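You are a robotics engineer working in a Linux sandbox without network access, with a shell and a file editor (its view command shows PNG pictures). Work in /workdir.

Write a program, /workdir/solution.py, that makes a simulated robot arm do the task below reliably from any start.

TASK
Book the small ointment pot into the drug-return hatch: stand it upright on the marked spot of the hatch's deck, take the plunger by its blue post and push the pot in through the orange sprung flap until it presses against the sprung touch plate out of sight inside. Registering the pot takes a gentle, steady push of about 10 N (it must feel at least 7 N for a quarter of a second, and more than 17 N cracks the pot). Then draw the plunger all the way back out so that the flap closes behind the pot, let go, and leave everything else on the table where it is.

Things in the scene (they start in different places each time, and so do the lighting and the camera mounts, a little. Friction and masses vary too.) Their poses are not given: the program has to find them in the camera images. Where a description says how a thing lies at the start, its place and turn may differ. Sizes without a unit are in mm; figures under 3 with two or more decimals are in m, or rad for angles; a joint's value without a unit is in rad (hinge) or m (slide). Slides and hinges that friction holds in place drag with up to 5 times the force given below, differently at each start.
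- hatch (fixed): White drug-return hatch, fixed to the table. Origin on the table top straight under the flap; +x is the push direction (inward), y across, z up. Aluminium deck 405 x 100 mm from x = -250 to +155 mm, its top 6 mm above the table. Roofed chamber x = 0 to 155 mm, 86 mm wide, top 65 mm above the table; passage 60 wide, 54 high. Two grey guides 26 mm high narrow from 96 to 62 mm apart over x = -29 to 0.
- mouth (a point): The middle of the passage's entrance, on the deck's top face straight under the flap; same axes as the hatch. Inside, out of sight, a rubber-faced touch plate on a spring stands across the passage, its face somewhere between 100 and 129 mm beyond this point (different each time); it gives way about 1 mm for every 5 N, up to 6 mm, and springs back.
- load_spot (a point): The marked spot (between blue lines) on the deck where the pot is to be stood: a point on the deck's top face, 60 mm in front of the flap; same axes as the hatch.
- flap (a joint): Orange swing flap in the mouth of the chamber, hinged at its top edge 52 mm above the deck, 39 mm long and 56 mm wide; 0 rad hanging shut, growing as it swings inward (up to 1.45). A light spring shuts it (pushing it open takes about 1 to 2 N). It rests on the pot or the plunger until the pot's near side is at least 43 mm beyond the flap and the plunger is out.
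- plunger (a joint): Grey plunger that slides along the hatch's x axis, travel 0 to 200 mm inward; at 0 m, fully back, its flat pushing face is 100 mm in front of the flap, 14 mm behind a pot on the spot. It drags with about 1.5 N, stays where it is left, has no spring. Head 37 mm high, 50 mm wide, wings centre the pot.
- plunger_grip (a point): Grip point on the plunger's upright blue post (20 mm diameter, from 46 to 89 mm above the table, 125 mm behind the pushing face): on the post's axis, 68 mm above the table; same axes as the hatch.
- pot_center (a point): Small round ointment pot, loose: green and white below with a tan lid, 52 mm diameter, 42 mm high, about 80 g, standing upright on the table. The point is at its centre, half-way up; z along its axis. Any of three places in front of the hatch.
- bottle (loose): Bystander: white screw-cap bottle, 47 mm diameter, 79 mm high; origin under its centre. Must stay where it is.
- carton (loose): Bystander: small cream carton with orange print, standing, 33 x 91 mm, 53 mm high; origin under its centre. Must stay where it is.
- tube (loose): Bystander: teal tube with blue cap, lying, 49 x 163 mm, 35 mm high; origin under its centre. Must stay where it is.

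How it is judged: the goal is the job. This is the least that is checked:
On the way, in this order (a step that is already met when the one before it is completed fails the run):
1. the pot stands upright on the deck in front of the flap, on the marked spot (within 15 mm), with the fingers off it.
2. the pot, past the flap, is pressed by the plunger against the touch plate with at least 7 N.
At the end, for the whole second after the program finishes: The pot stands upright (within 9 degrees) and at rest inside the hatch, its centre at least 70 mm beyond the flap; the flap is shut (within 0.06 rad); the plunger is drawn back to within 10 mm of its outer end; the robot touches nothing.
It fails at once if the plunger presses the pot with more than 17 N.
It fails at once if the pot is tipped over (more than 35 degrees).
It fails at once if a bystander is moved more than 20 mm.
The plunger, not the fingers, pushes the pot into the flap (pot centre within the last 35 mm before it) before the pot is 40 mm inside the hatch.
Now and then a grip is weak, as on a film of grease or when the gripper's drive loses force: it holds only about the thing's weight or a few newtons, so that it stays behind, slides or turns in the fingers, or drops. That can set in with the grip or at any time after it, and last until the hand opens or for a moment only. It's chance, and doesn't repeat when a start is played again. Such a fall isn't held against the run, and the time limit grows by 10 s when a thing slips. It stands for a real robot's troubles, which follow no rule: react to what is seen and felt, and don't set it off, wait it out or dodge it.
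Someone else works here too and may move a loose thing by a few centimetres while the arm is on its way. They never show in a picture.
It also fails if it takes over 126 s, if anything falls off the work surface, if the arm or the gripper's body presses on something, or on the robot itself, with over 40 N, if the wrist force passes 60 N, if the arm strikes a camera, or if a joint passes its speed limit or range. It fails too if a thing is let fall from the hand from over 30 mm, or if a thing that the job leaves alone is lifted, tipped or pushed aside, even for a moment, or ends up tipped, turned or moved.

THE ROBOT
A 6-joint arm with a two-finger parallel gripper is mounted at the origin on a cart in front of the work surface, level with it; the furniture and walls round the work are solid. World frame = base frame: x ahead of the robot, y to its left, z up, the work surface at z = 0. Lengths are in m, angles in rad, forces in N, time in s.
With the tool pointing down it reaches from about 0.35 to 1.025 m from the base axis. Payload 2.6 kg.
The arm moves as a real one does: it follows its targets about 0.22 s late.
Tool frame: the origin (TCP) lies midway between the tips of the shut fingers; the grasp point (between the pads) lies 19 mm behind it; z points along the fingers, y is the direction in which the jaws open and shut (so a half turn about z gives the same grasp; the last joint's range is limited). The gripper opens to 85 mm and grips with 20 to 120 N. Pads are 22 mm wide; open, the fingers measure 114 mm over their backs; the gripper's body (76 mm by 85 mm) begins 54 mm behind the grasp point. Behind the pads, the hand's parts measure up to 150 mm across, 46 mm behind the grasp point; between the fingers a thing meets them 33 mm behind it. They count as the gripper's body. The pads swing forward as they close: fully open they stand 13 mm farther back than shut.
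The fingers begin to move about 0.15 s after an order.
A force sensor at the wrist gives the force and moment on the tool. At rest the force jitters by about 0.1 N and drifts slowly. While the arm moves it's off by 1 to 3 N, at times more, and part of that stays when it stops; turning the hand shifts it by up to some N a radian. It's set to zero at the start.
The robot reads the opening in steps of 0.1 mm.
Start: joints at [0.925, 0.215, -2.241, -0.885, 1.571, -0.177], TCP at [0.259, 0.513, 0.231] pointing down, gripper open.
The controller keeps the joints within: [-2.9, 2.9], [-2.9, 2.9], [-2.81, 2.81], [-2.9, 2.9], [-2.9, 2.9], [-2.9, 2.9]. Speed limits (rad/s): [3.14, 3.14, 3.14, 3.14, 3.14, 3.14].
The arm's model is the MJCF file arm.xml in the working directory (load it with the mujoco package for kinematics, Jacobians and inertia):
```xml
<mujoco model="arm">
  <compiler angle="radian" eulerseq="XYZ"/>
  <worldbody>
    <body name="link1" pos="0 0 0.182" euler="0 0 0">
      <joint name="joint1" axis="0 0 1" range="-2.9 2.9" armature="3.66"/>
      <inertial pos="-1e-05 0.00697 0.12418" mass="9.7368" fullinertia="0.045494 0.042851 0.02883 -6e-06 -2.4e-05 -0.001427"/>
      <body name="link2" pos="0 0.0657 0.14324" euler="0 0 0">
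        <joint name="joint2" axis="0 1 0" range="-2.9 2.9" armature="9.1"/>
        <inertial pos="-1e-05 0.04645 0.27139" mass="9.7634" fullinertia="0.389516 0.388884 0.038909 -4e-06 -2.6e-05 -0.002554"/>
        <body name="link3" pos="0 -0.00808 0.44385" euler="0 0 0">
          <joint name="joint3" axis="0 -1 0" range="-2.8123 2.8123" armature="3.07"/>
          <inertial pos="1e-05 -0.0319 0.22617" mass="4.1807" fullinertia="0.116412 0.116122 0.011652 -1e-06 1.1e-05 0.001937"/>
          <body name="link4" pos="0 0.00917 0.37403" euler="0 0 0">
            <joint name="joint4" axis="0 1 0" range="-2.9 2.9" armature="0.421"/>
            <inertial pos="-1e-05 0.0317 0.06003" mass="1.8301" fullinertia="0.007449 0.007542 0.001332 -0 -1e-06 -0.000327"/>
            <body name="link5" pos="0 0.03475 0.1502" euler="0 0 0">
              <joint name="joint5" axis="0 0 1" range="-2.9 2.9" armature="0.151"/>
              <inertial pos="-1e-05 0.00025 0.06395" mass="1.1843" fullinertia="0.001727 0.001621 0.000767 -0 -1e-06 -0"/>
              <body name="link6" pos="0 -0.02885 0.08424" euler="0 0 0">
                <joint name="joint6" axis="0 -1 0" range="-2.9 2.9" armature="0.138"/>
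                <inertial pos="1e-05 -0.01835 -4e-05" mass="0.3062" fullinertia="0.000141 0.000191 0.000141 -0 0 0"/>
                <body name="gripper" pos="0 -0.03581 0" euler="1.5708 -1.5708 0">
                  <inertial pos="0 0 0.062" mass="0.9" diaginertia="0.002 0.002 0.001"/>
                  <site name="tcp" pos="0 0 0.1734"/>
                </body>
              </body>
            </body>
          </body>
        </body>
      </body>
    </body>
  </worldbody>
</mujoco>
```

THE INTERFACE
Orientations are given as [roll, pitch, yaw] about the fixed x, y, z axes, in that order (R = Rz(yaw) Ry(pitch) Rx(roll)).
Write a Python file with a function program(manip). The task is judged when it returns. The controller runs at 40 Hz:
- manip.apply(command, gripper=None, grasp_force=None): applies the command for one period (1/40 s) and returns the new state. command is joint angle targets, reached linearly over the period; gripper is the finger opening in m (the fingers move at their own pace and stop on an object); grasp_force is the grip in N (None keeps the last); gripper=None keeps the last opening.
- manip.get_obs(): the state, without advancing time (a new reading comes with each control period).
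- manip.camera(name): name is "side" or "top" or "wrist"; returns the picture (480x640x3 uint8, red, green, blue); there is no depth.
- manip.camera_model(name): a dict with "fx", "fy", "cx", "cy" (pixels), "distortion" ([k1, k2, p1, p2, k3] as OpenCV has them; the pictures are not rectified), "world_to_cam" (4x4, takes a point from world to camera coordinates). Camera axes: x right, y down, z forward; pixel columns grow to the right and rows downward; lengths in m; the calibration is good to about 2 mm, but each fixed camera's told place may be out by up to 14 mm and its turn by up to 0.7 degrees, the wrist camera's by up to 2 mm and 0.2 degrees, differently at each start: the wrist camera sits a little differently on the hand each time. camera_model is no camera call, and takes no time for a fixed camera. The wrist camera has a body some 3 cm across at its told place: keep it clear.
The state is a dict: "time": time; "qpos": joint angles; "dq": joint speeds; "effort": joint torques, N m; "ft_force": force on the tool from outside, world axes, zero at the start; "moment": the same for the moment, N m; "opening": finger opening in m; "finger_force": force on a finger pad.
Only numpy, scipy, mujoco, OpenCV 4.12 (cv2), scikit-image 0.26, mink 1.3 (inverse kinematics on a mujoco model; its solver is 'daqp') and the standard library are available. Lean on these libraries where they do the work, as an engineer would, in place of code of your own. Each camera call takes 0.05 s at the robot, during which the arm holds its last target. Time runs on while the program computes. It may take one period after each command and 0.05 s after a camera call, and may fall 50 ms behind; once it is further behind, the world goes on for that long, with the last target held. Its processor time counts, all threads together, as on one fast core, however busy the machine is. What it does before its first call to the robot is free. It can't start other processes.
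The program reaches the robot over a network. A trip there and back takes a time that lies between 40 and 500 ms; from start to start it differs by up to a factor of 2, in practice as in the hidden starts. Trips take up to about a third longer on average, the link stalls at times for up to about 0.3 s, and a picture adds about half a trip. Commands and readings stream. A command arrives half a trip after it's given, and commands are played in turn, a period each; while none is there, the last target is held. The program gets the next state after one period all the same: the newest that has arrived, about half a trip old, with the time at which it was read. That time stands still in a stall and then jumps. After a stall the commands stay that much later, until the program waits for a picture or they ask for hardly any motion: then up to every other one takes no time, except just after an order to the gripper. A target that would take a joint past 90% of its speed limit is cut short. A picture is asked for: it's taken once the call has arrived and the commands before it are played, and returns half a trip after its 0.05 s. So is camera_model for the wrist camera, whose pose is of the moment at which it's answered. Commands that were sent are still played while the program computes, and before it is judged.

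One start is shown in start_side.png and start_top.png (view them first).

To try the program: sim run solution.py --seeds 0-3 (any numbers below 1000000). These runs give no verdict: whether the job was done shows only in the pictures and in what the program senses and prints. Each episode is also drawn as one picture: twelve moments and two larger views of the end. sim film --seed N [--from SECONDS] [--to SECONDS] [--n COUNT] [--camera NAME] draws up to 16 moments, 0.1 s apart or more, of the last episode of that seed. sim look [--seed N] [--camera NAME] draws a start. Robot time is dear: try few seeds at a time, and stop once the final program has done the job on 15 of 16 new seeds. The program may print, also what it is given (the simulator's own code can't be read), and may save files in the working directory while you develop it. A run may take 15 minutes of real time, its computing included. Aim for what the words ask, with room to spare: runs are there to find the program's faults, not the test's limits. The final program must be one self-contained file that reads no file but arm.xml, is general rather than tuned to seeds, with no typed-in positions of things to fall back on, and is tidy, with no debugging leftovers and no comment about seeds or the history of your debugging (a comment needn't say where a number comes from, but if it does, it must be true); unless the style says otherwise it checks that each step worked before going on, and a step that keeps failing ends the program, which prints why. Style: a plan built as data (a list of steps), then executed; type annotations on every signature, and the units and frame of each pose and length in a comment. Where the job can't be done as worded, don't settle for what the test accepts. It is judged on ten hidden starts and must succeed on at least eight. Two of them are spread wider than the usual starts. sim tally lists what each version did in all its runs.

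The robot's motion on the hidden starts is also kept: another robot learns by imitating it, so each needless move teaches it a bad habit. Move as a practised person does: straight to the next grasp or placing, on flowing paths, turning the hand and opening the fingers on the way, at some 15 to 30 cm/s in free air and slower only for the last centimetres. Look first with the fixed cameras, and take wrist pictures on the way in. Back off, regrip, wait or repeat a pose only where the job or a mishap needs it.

View /workdir/start_side.png

View /workdir/start_top.png

```bash
cd /workdir; ls -la; sim --help; sim run --help; sim look --help; sim film --help; nproc; python -V
```

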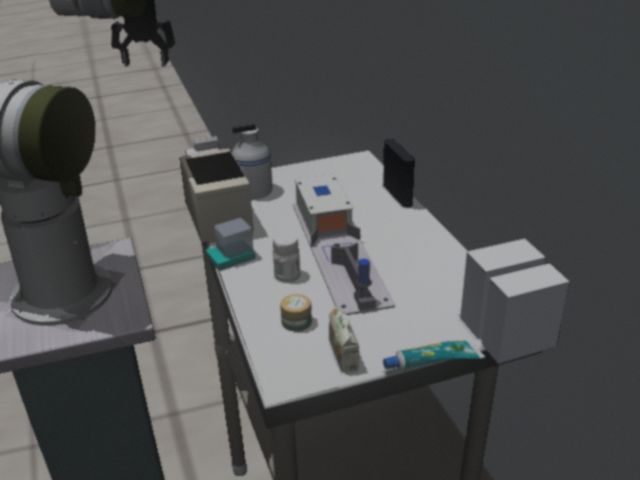

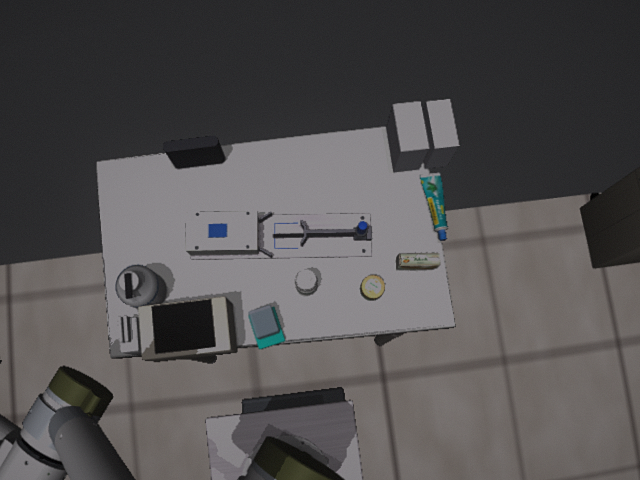

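```text
total 788
drwxr-xr-x  3 agent agent   4096 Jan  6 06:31 .
drwxr-xr-x 23 root  root    4096 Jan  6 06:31 ..
-rw-r--r--  1 agent agent   2092 Jan  1  1970 arm.xml
drwxr-xr-x  2 agent agent   4096 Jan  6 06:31 pics
-rw-r--r--  1 agent agent 375829 Jan  1  1970 start_side.png
-rw-r--r--  1 agent agent 412707 Jan  1  1970 start_top.png
usage: sim [-h] {run,look,film,tally} ...

positional arguments:
  {run,look,film,tally}

options:
  -h, --help            show this help message and exit
usage: sim run [-h] [--seeds SEEDS] [--film] program

positional arguments:
  program

options:
  -h, --help     show this help message and exit
  --seeds SEEDS
  --film
usage: sim look [-h] [--seed SEED] [--camera CAMERA]

options:
  -h, --help       show this help message and exit
  --seed SEED
  --camera CAMERA
usage: sim film [-h] [--seed SEED] [--from START] [--to STOP] [--n N]
                [--camera CAMERA]

options:
  -h, --help       show this help message and exit
  --seed SEED
  --from START
  --to STOP
  --n N
  --camera CAMERA
4
Python 3.13.15
```

```bash
cd /workdir; for s in 0 1 2 3 4 5; do sim look --seed $s; done; sim look --seed 0 --camera wrist; ls pics; sim tally
```

```text
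picture: /workdir/pics/look_1.png
picture: /workdir/pics/look_2.png
picture: /workdir/pics/look_3.png
picture: /workdir/pics/look_4.png
picture: /workdir/pics/look_5.png
picture: /workdir/pics/look_6.png
picture: /workdir/pics/look_7.png
look_1.png
look_2.png
look_3.png
look_4.png
look_5.png
look_6.png
look_7.png
no runs yet
```

View /workdir/pics/look_1.png

View /workdir/pics/look_2.png

View /workdir/pics/look_7.png

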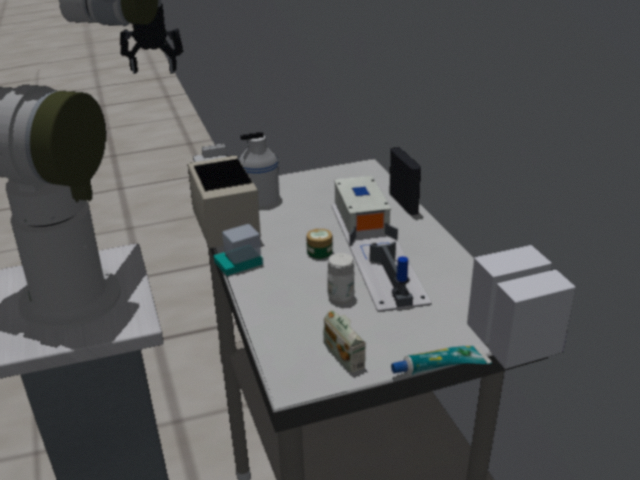

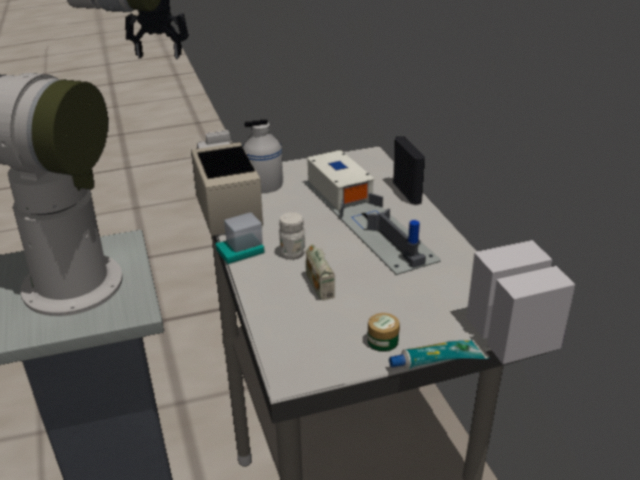

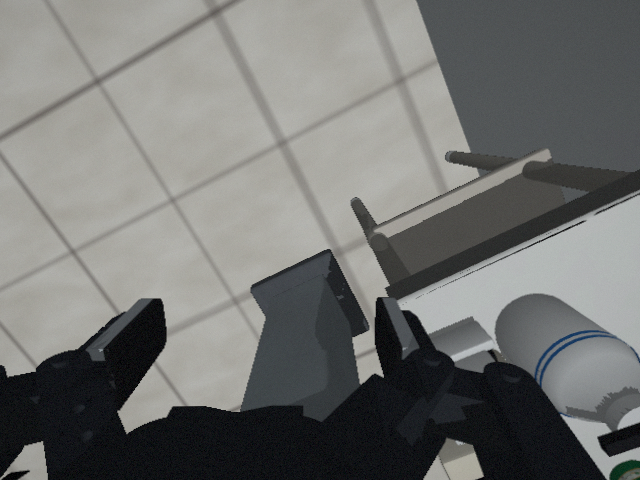

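```bash
cd /workdir; mkdir -p data; cat > cap.py <<'E'
import numpy as np, pickle, time, os
def program(manip):
    d={}
    o=manip.get_obs(); print(o)
    for n in ("top","side","wrist"):
        d[n]=manip.camera(n); d[n+"_m"]=manip.camera_model(n); print(n,manip.get_obs()["time"],d[n+"_m"])
    d["obs"]=manip.get_obs()
    pickle.dump(d,open("data/cap_%d.pkl"%time.time_ns(),"wb"))
E
sim run cap.py --seeds 0-7 | cut -c1-400 | head -120; ls data; for s in $(seq 8 23); do sim look --seed $s --camera top; done
```

```text
seed 0: ran (2.93 s)
  peaks (forces smoothed over 0.04 s; joint_speed as a share of its limit): {'wrist_N': 0.06, 'joint_speed': 0.0}
  printed:
    {'time': 0.0, 'qpos': array([ 0.92551708,  0.21504975, -2.24105675, -0.88052689,  1.57080315,
           -0.1775033 ]), 'dq': array([ 1.43915536e-03, -8.83650373e-04, -7.73415797e-04,  7.86316565e-05,
           -2.46564256e-04, -8.25898345e-05]), 'effort': array([-2.17184169e-01, -5.71902032e+01,  3.13023251e+01, -6.58073137e+00,
            7.67784385e-03,  1.54260342e-03]), 'ft_force': array([0., 0., 0.]), 'moment': array([-3.94964917e-05, -5.55728256e-04,  3.36165801e-04]), 'finger_force': 0.0, 'opening': 0.085407}
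    top 0.3083 {'fx': 618.2705999136733, 'fy': 618.2705999136733, 'cx': 315.715251636972, 'cy': 249.3508240369531, 'distortion': array([-0.13348966,  0.        ,  0.        ,  0.        ,  0.        ]), 'world_to_cam': array([[-9.78151036e-03, -9.99952052e-01,  4.64287792e-04,
            -8.57047328e-02],
           [-9.76447748e-01,  9.45151116e-03, -2.15546894e-01,
             4.88504819e-01],
           [ 2.15532171e-01, -2.56172694e-03, -9.76493380e-01,
             1.28134388e+00],
           [ 0.00000000e+00,  0.00000000e+00,  0.00000000e+00,
             1.00000000e+00]])}
    side 0.7167 {'fx': 728.3058937011697, 'fy': 728.3058937011697, 'cx': 326.0329323732574, 'cy': 247.94129424474335, 'distortion': array([-0.19115703,  0.        ,  0.        ,  0.        ,  0.        ]), 'world_to_cam': array([[ 0.94286893, -0.33209591, -0.02665487, -0.46801813],
           [-0.19342814, -0.48051506, -0.85538929,  0.09221111],
           [ 0.27126322,  0.81167579, -0.51729941,  1.31256664],
           [ 0.        ,  0.        ,  0.        ,  1.        ]])}
    wrist 1.4667 {'fx': 351.31089063865977, 'fy': 351.31089063865977, 'cx': 315.96140722152535, 'cy': 236.51135086698937, 'distortion': array([0.01776368, 0.        , 0.        , 0.        , 0.        ]), 'world_to_cam': array([[ 0.89328222, -0.44949504, -0.00103684, -0.0206876 ],
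           [-0.4309359 , -0.85705105,  0.28241414,  0.51301203],
           [-0.12783238, -0.25182871, -0.95929202,  0.54009924],
           [ 0.        ,  0.        ,  0.        ,  1.        ]])}
seed 1: ran (3.12 s)
  peaks (forces smoothed over 0.04 s; joint_speed as a share of its limit): {'wrist_N': 0.06, 'joint_speed': 0.0}
  printed:
    {'time': 0.0, 'qpos': array([ 0.92551853,  0.21505108, -2.24105877, -0.88052833,  1.57080356,
           -0.17749948]), 'dq': array([ 0.00069351, -0.00035803, -0.00061438,  0.00048252,  0.00182832,
            0.00085824]), 'effort': array([-2.16335900e-01, -5.71953327e+01,  3.13042611e+01, -6.58015046e+00,
            1.20004316e-02,  3.62062937e-03]), 'ft_force': array([0., 0., 0.]), 'moment': array([0.00644121, 0.00429389, 0.00242712]), 'finger_force': 0.0, 'opening': 0.085407}
    top 0.3333 {'fx': 618.2705999136733, 'fy': 618.2705999136733, 'cx': 315.715251636972, 'cy': 249.3508240369531, 'distortion': array([-0.13348966,  0.        ,  0.        ,  0.        ,  0.        ]), 'world_to_cam': array([[-0.01867558, -0.99982324, -0.00217096, -0.08822177],
           [-0.98115705,  0.01874446, -0.19230054,  0.44685313],
           [ 0.19230724, -0.00146127, -0.98133368,  1.28395168],
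           [ 0.        ,  0.        ,  0.        ,  1.        ]])}
    side 0.8083 {'fx': 728.3058937011697, 'fy': 728.3058937011697, 'cx': 326.0329323732574, 'cy': 247.94129424474335, 'distortion': array([-0.19115703,  0.        ,  0.        ,  0.        ,  0.        ]), 'world_to_cam': array([[ 0.9473833 , -0.31989256, -0.01155966, -0.48063659],
           [-0.1845961 , -0.51647794, -0.83616674,  0.06030277],
           [ 0.26151321,  0.79430427, -0.5483535 ,  1.32157116],
           [ 0.        ,  0.        ,  0.        ,  1.        ]])}
    wrist 1.6583 {'fx': 351.31089063865977, 'fy': 351.31089063865977, 'cx': 315.96140722152535, 'cy': 236.51135086698937, 'distortion': array([0.01776368, 0.        , 0.        , 0.        , 0.        ]), 'world_to_cam': array([[ 0.89328233, -0.44949483, -0.00103681, -0.02068911],
           [-0.43093565, -0.85705105,  0.28241453,  0.51301203],
           [-0.12783247, -0.25182911, -0.95929191,  0.54009785],
           [ 0.        ,  0.        ,  0.        ,  1.        ]])}
seed 2: ran (3.69 s)
  peaks (forces smoothed over 0.04 s; joint_speed as a share of its limit): {'wrist_N': 0.06, 'joint_speed': 0.0}
  printed:
    {'time': 0.0, 'qpos': array([ 0.92552047,  0.21505113, -2.24105784, -0.88052702,  1.57080198,
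           -0.17749832]), 'dq': array([ 0.00055905, -0.00103124,  0.00099206,  0.00091643,  0.00130586,
           -0.00087544]), 'effort': array([-2.17170116e-01, -5.71987808e+01,  3.13021722e+01, -6.58080936e+00,
            8.03278629e-03, -2.83982114e-03]), 'ft_force': array([0., 0., 0.]), 'moment': array([-9.88798276e-05,  9.35766578e-04,  7.05655449e-04]), 'finger_force': 0.0, 'opening': 0.085407}
    top 0.4583 {'fx': 618.2705999136733, 'fy': 618.2705999136733, 'cx': 315.715251636972, 'cy': 249.3508240369531, 'distortion': array([-0.13348966,  0.        ,  0.        ,  0.        ,  0.        ]), 'world_to_cam': array([[-0.02585644, -0.99961335, -0.01022739, -0.0871297 ],
           [-0.97642928,  0.02744713, -0.21408528,  0.47794469],
           [ 0.21428322,  0.00445084, -0.97676143,  1.31260378],
           [ 0.        ,  0.        ,  0.        ,  1.        ]])}
    side 1.1167 {'fx': 728.3058937011697, 'fy': 728.3058937011697, 'cx': 326.0329323732574, 'cy': 247.94129424474335, 'distortion': array([-0.19115703,  0.        ,  0.        ,  0.        ,  0.        ]), 'world_to_cam': array([[ 0.94766855, -0.31902282, -0.01219673, -0.48615416],
           [-0.17231537, -0.4789608 , -0.86075778,  0.11991143],
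           [ 0.26875962,  0.81781476, -0.50886862,  1.31423344],
           [ 0.        ,  0.        ,  0.        ,  1.        ]])}
    wrist 2.1833 {'fx': 351.31089063865977, 'fy': 351.31089063865977, 'cx': 315.96140722152535, 'cy': 236.51135086698937, 'distortion': array([0.01776368, 0.        , 0.        , 0.        , 0.        ]), 'world_to_cam': array([[ 0.89328231, -0.44949487, -0.00103699, -0.02069208],
           [-0.43093572, -0.8570512 ,  0.28241396,  0.5130147 ],
           [-0.12783238, -0.25182852, -0.95929207,  0.54009749],
           [ 0.        ,  0.        ,  0.        ,  1.        ]])}
seed 3: ran (2.67 s)
  peaks (forces smoothed over 0.04 s; joint_speed as a share of its limit): {'wrist_N': 0.06, 'joint_speed': 0.0}
  printed:
    {'time': 0.0, 'qpos': array([ 0.92551907,  0.21505087, -2.24105928, -0.88052719,  1.5708055 ,
           -0.17750024]), 'dq': array([ 3.81479835e-04, -9.35972858e-06,  4.24380790e-04,  1.13106871e-03,
            4.39496084e-04, -6.22225298e-04]), 'effort': array([-2.20444088e-01, -5.72045739e+01,  3.13012910e+01, -6.57642080e+00,
            9.87868050e-03, -5.83045240e-04]), 'ft_force': array([0., 0., 0.]), 'moment': array([-0.0050708 ,  0.00079423,  0.0038656 ]), 'finger_force': 0.0, 'opening': 0.085407}
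    top 0.275 {'fx': 618.2705999136733, 'fy': 618.2705999136733, 'cx': 315.715251636972, 'cy': 249.3508240369531, 'distortion': array([-0.13348966,  0.        ,  0.        ,  0.        ,  0.        ]), 'world_to_cam': array([[ 0.01887265, -0.99980741,  0.00538127, -0.11709971],
           [-0.97984578, -0.01956583, -0.19879496,  0.46511603],
           [ 0.19886196, -0.00152103, -0.98002633,  1.30982903],
           [ 0.        ,  0.        ,  0.        ,  1.        ]])}
    side 0.6583 {'fx': 728.3058937011697, 'fy': 728.3058937011697, 'cx': 326.0329323732574, 'cy': 247.94129424474335, 'distortion': array([-0.19115703,  0.        ,  0.        ,  0.        ,  0.        ]), 'world_to_cam': array([[ 0.94887459, -0.31426464,  0.02957612, -0.48797302],
           [-0.14325232, -0.51222478, -0.84682026,  0.06178979],
           [ 0.28127529,  0.79928938, -0.53105622,  1.31322034],
           [ 0.        ,  0.        ,  0.        ,  1.        ]])}
    wrist 1.2583 {'fx': 351.31089063865977, 'fy': 351.31089063865977, 'cx': 315.96140722152535, 'cy': 236.51135086698937, 'distortion': array([0.01776368, 0.        , 0.        , 0.        , 0.        ]), 'world_to_cam': array([[ 0.89328243, -0.44949463, -0.0010371 , -0.02068883],
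           [-0.4309354 , -0.85705121,  0.28241441,  0.51301239],
           [-0.12783261, -0.25182891, -0.95929194,  0.54009839],
           [ 0.        ,  0.        ,  0.        ,  1.        ]])}
seed 4: ran (2.77 s)
  peaks (forces smoothed over 0.04 s; joint_speed as a share of its limit): {'wrist_N': 0.06, 'joint_speed': 0.0}
  printed:
    {'time': 0.0, 'qpos': array([ 0.92551887,  0.21505114, -2.24105824, -0.88052603,  1.57080386,
           -0.17750034]), 'dq': array([ 7.82117869e-04, -2.92770476e-04, -3.16483787e-07,  4.60928500e-05,
            1.54836929e-04,  1.73897997e-04]), 'effort': array([-2.17852304e-01, -5.72018159e+01,  3.13012734e+01, -6.57925812e+00,
            4.53449458e-03, -2.16265940e-03]), 'ft_force': array([0., 0., 0.]), 'moment': array([ 0.00089952, -0.0016824 ,  0.00787283]), 'finger_force': 0.0, 'opening': 0.085407}
    top 0.3 {'fx': 618.2705999136733, 'fy': 618.2705999136733, 'cx': 315.715251636972, 'cy': 249.3508240369531, 'distortion': array([-0.13348966,  0.        ,  0.        ,  0.        ,  0.        ]), 'world_to_cam': array([[-0.07586031, -0.99709085, -0.00741899, -0.07274956],
           [-0.97316588,  0.075657  , -0.21731127,  0.48683553],
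           [ 0.21724038, -0.00926539, -0.97607416,  1.26380735],
           [ 0.        ,  0.        ,  0.        ,  1.        ]])}
    side 0.6833 {'fx': 728.3058937011697, 'fy': 728.3058937011697, 'cx': 326.0329323732574, 'cy': 247.94129424474335, 'distortion': array([-0.19115703,  0.        ,  0.        ,  0.        ,  0.        ]), 'world_to_cam': array([[ 0.94775978, -0.31869351,  0.01363285, -0.48838763],
           [-0.15683529, -0.50277482, -0.85007069,  0.08185286],
           [ 0.27776626,  0.80352469, -0.52649214,  1.31835183],
           [ 0.        ,  0.        ,  0.        ,  1.        ]])}
    wrist 1.3417 {'fx': 351.31089063865977, 'fy': 351.31089063865977, 'cx': 315.96140722152535, 'cy': 236.51135086698937, 'distortion': array([0.01776368, 0.        , 0.        , 0.        , 0.        ]), 'world_to_cam': array([[ 0.89328206, -0.44949537, -0.00103673, -0.02068854],
           [-0.4309362 , -0.85705081,  0.28241442,  0.51301148],
           [-0.1278325 , -0.25182897, -0.95929194,  0.54009756],
           [ 0.        ,  0.        ,  0.        ,  1.        ]])}
seed 5: ran (2.98 s)
  peaks (forces smoothed over 0.04 s; joint_speed as a share of its limit): {'wrist_N': 0.06, 'joint_speed': 0.0}
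  printed:
    {'time': 0.0, 'qpos': array([ 0.92551918,  0.2150496 , -2.24105862, -0.88052939,  1.57080413,
           -0.17750216]), 'dq': array([ 1.19295795e-03,  5.89867453e-04, -2.19300494e-04, -4.34989223e-04,
            9.84825399e-04, -9.95432362e-05]), 'effort': array([-2.17465380e-01, -5.72089852e+01,  3.12973554e+01, -6.57745518e+00,
            3.48461158e-03,  1.79906155e-03]), 'ft_force': array([0., 0., 0.]), 'moment': array([-0.00757673, -0.00266482, -0.0006464 ]), 'finger_force': 0.0, 'opening': 0.085407}
    top 0.4667 {'fx': 618.2705999136733, 'fy': 618.2705999136733, 'cx': 315.715251636972, 'cy': 249.3508240369531, 'distortion': array([-0.13348966,  0.        ,  0.        ,  0.        ,  0.        ]), 'world_to_cam': array([[-0.0412082 , -0.99914363, -0.00372646, -0.08669977],
           [-0.97369699,  0.04099461, -0.22412858,  0.47752399],
           [ 0.22408941, -0.00560749, -0.97455246,  1.29749798],
           [ 0.        ,  0.        ,  0.        ,  1.        ]])}
    side 0.8667 {'fx': 728.3058937011697, 'fy': 728.3058937011697, 'cx': 326.0329323732574, 'cy': 247.94129424474335, 'distortion': array([-0.19115703,  0.        ,  0.        ,  0.        ,  0.        ]), 'world_to_cam': array([[ 0.95480252, -0.29672235, -0.01754987, -0.45944595],
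           [-0.16686136, -0.48619832, -0.85776948,  0.09773388],
           [ 0.24598666,  0.82192885, -0.51373488,  1.33162988],
           [ 0.        ,  0.        ,  0.        ,  1.        ]])}
    wrist 1.525 {'fx': 351.31089063865977, 'fy': 351.31089063865977, 'cx': 315.96140722152535, 'cy': 236.51135086698937, 'distortion': array([0.01776368, 0.        , 0.        , 0.        , 0.        ]), 'world_to_cam': array([[ 0.89328252, -0.44949445, -0.00103699, -0.02069131],
           [-0.43093522, -0.85705121,  0.2824147 ,  0.51301415],
           [-0.1278326 , -0.25182924, -0.95929186,  0.54009838],
           [ 0.        ,  0.        ,  0.        ,  1.        ]])}
seed 6: ran (3.38 s)
  peaks (forces smoothed over 0.04 s; joint_speed as a share of its limit): {'wrist_N': 0.06, 'joint_speed': 0.0}
cap_1799217177015214010.pkl
cap_1799217177526099951.pkl
cap_1799217177683397511.pkl
cap_1799217177730735136.pkl
cap_1799217182188727249.pkl
cap_1799217183251768471.pkl
cap_1799217184206536088.pkl
cap_1799217184514332541.pkl
picture: /workdir/pics/look_8.png
picture: /workdir/pics/look_9.png
picture: /workdir/pics/look_10.png
picture: /workdir/pics/look_11.png
picture: /workdir/pics/look_12.png
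picture: /workdir/pics/look_13.png
picture: /workdir/pics/look_14.png
picture: /workdir/pics/look_15.png
picture: /workdir/pics/look_16.png
picture: /workdir/pics/look_17.png
picture: /workdir/pics/look_18.png
picture: /workdir/pics/look_19.png
picture: /workdir/pics/look_20.png
picture: /workdir/pics/look_21.png
picture: /workdir/pics/look_22.png
picture: /workdir/pics/look_23.png
```

```bash
cd /workdir; cat > mont.py <<'E'
import cv2,numpy as np,glob,pickle
ims=[cv2.imread(f'pics/look_{i}.png')[90:380,90:490] for i in range(8,24)]
cv2.imwrite('m.png',np.vstack([np.hstack(ims[i*4:i*4+4]) for i in range(4)]))
ds=[pickle.load(open(f,'rb')) for f in sorted(glob.glob('data/cap*'))]
ims=[cv2.resize(d['top'][130:350,150:470,::-1],None,fx=2.5,fy=2.5,interpolation=cv2.INTER_CUBIC) for d in ds]
cv2.imwrite('m2.png',np.vstack([np.hstack(ims[i*2:i*2+2]) for i in range(2)]))
E
python mont.py
```

View /workdir/m.png

View /workdir/m2.png

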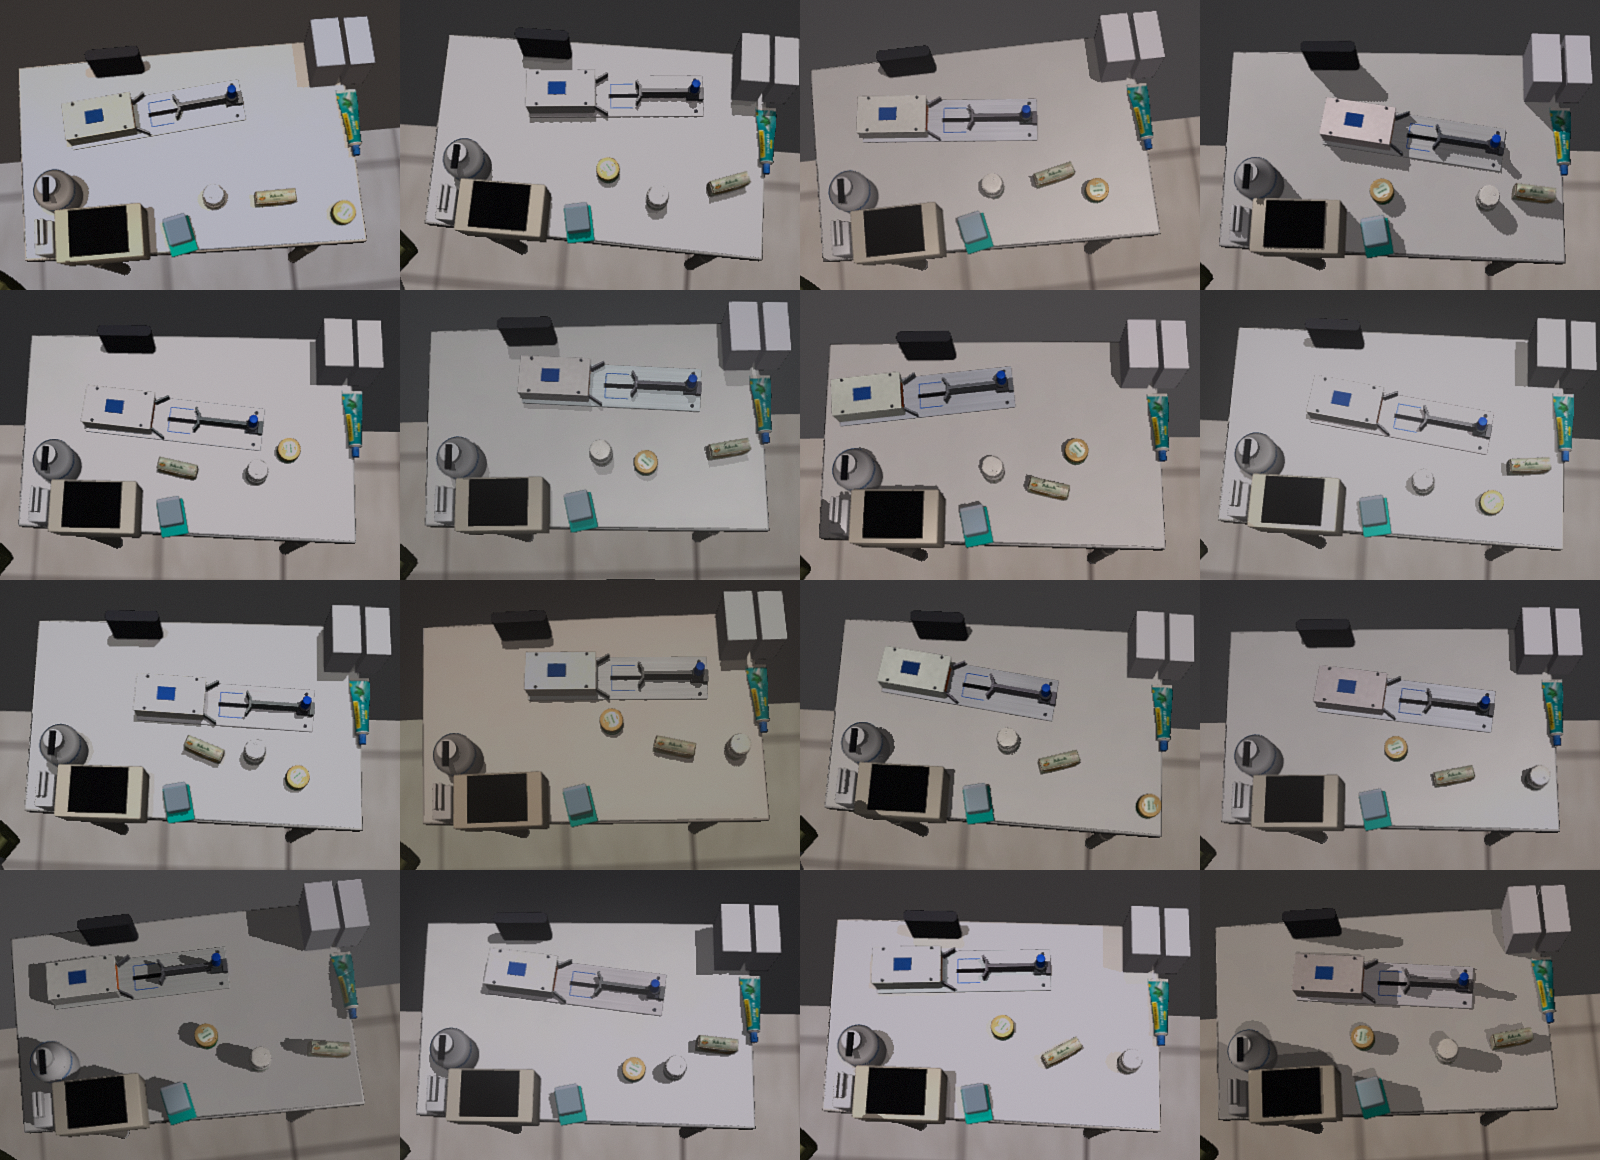

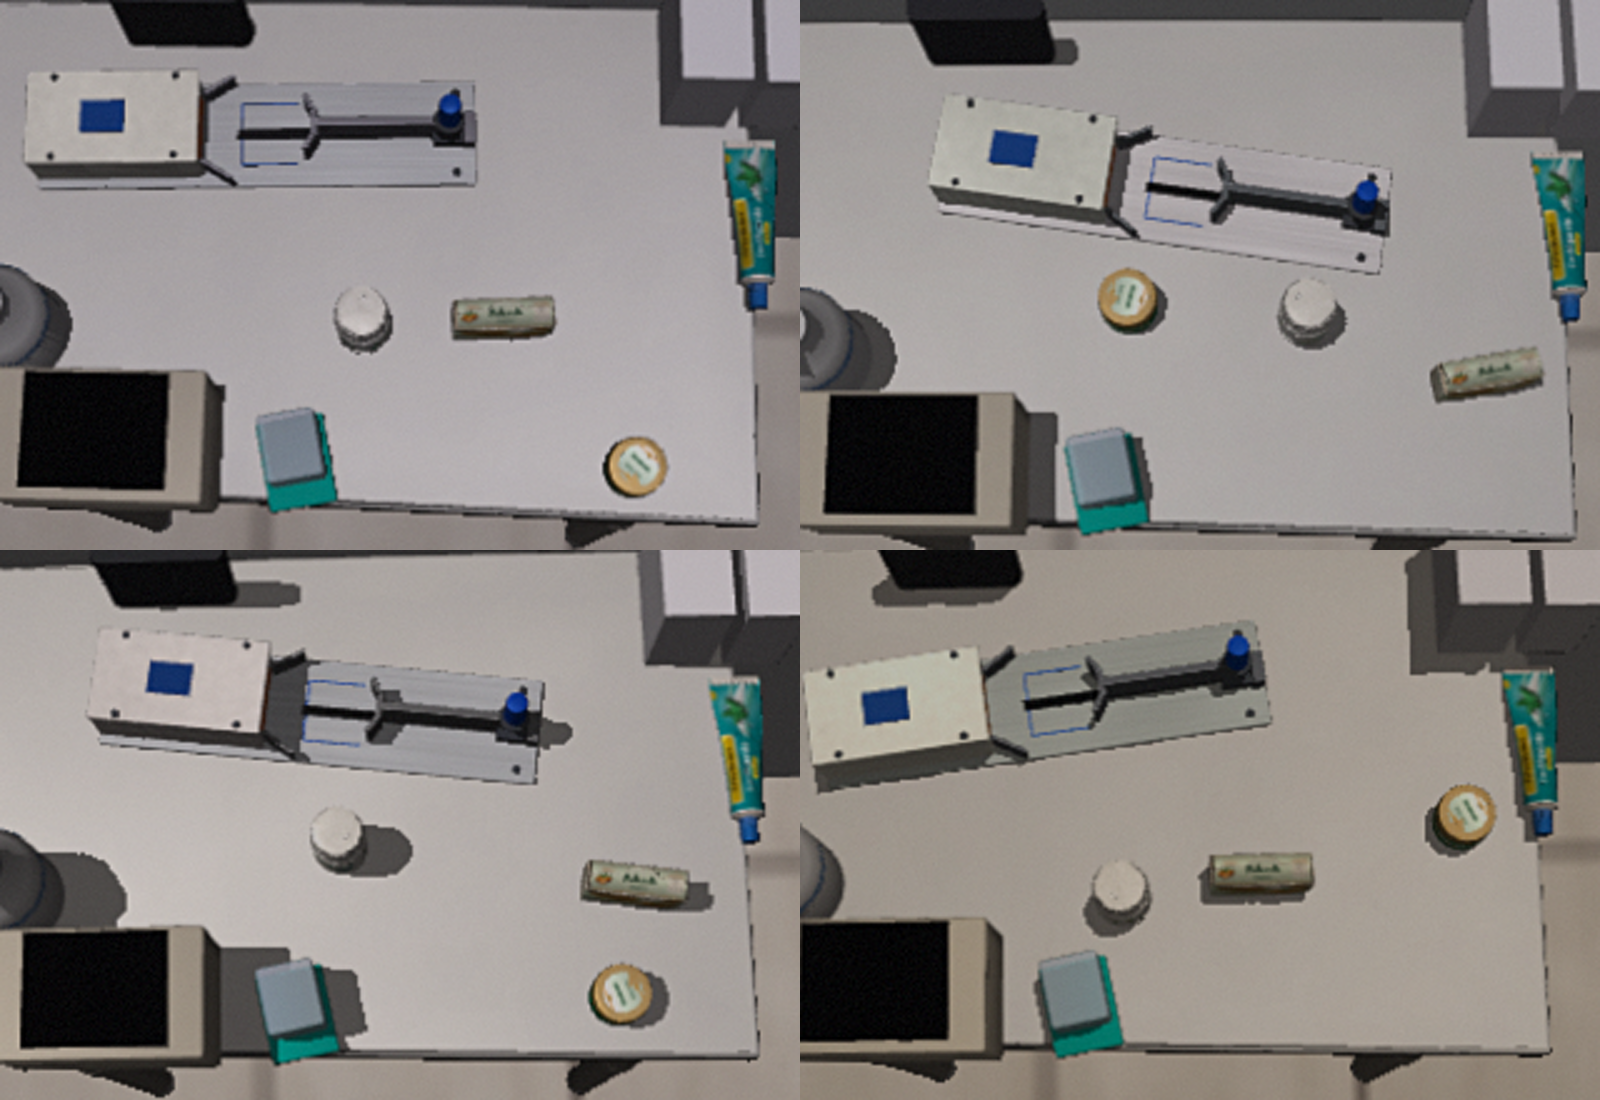

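```bash
cd /workdir; cat > t1.py <<'E'
import cv2,numpy as np,glob,pickle,mujoco
np.set_printoptions(precision=4,suppress=True)
ds=[pickle.load(open(f,'rb')) for f in sorted(glob.glob('data/cap*'))]
m=mujoco.MjModel.from_xml_path('arm.xml');d=mujoco.MjData(m);d.qpos[:]=ds[0]['obs']['qpos'];mujoco.mj_forward(m,d)
T=np.eye(4);T[:3,:3]=d.site_xmat[0].reshape(3,3);T[:3,3]=d.site_xpos[0];print(T)
print(np.linalg.inv(ds[0]['wrist_m']['world_to_cam']@T))
def rect(im,c,z,x0=.3,x1=.9,y0=-.5,y1=.5,res=.00125):
    K=np.array([[c['fx'],0,c['cx']],[0,c['fy'],c['cy']],[0,0,1]])
    A=np.array([[0,-res,x1],[-res,0,y1],[0,0,z],[0,0,1]])
    H=c['world_to_cam'][:3]@A
    mx,my=cv2.initUndistortRectifyMap(K,c['distortion'],np.linalg.inv(H),np.eye(3),(int((y1-y0)/res),int((x1-x0)/res)),cv2.CV_32FC1)
    return cv2.remap(im,mx,my,cv2.INTER_CUBIC)
o=[]
for dd in ds[:3]:
    o.append(np.hstack([rect(dd['top'],dd['top_m'],0),cv2.resize(dd['side'][100:400,130:630],(800,480),interpolation=cv2.INTER_CUBIC)[:len(rect(dd['top'],dd['top_m'],0))]]))
cv2.imwrite('m.png',np.vstack(o)[...,::-1])
E
python t1.py
```

View /workdir/m.png

```text
[[ 0.4509  0.8926 -0.0028  0.2586]
 [ 0.8926 -0.4509 -0.0037  0.5124]
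 [-0.0045 -0.0008 -1.      0.2302]
 [ 0.      0.      0.      1.    ]]
[[ 0.0016 -0.9606 -0.2781  0.0701]
 [ 1.      0.0016  0.0002  0.0201]
 [ 0.0002 -0.2781  0.9606 -0.1433]
 [ 0.      0.      0.      1.    ]]
```

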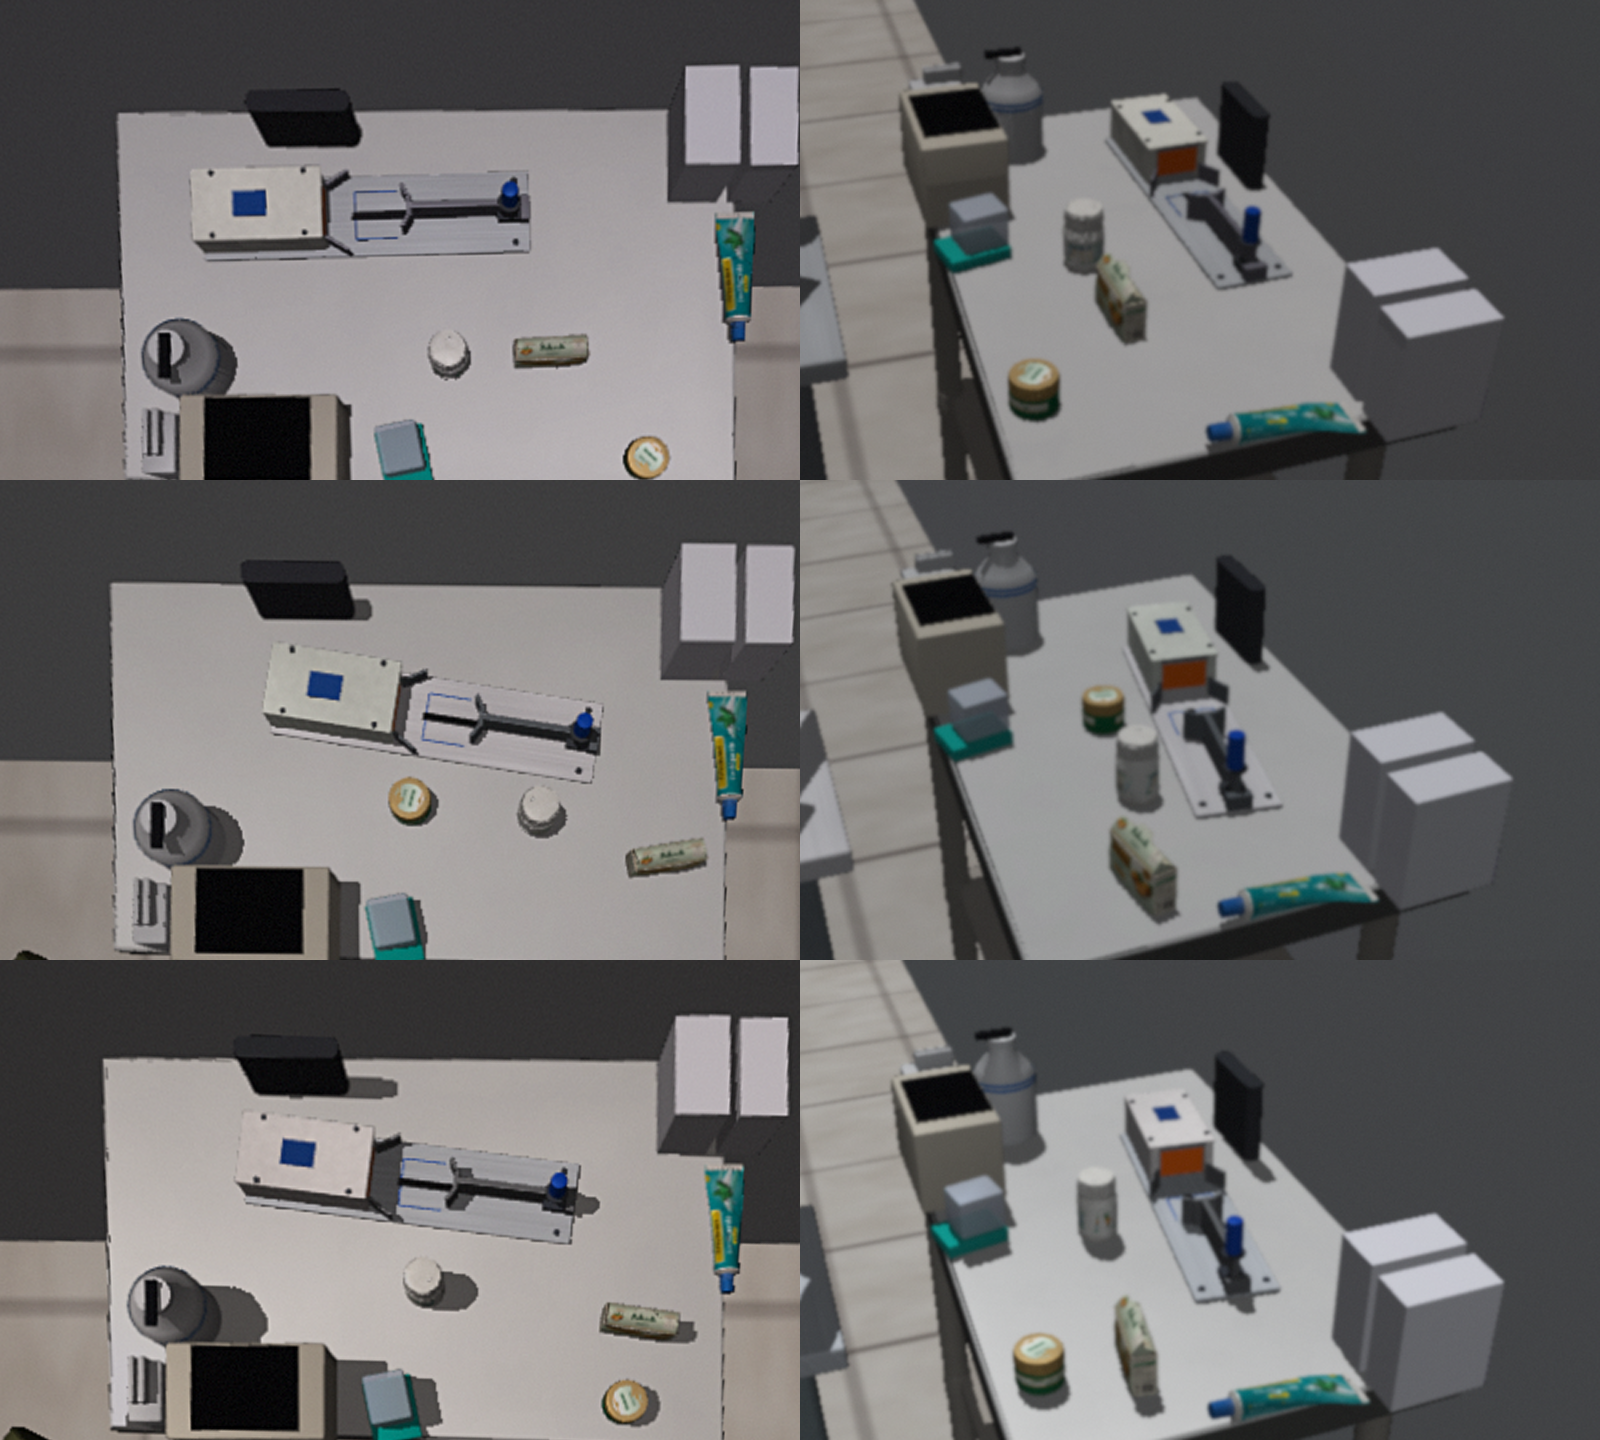

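```bash
cd /workdir; cat > t2.py <<'E'
import cv2,numpy as np
o=[]
for i in (8,11,17,20,22,23):
    im=cv2.imread(f'pics/look_{i}.png')[90:380,90:490].astype(np.float32)
    L=np.log(im+8); L-=np.median(L[100:200,100:300].reshape(-1,3),0)
    b,g,r=cv2.split(L)
    blue=b-r; warm=r-b; ch=np.hypot(r-g,(r+g)/2-b)
    f=lambda x,s:cv2.cvtColor(np.clip(x/s*255,0,255).astype(np.uint8),cv2.COLOR_GRAY2BGR)
    o.append(np.hstack([im.astype(np.uint8),f(b-np.maximum(r,g),1),f(warm,1),f(ch,.3)]))
cv2.imwrite('m.png',np.vstack(o))
E
python t2.py
```

View /workdir/m.png

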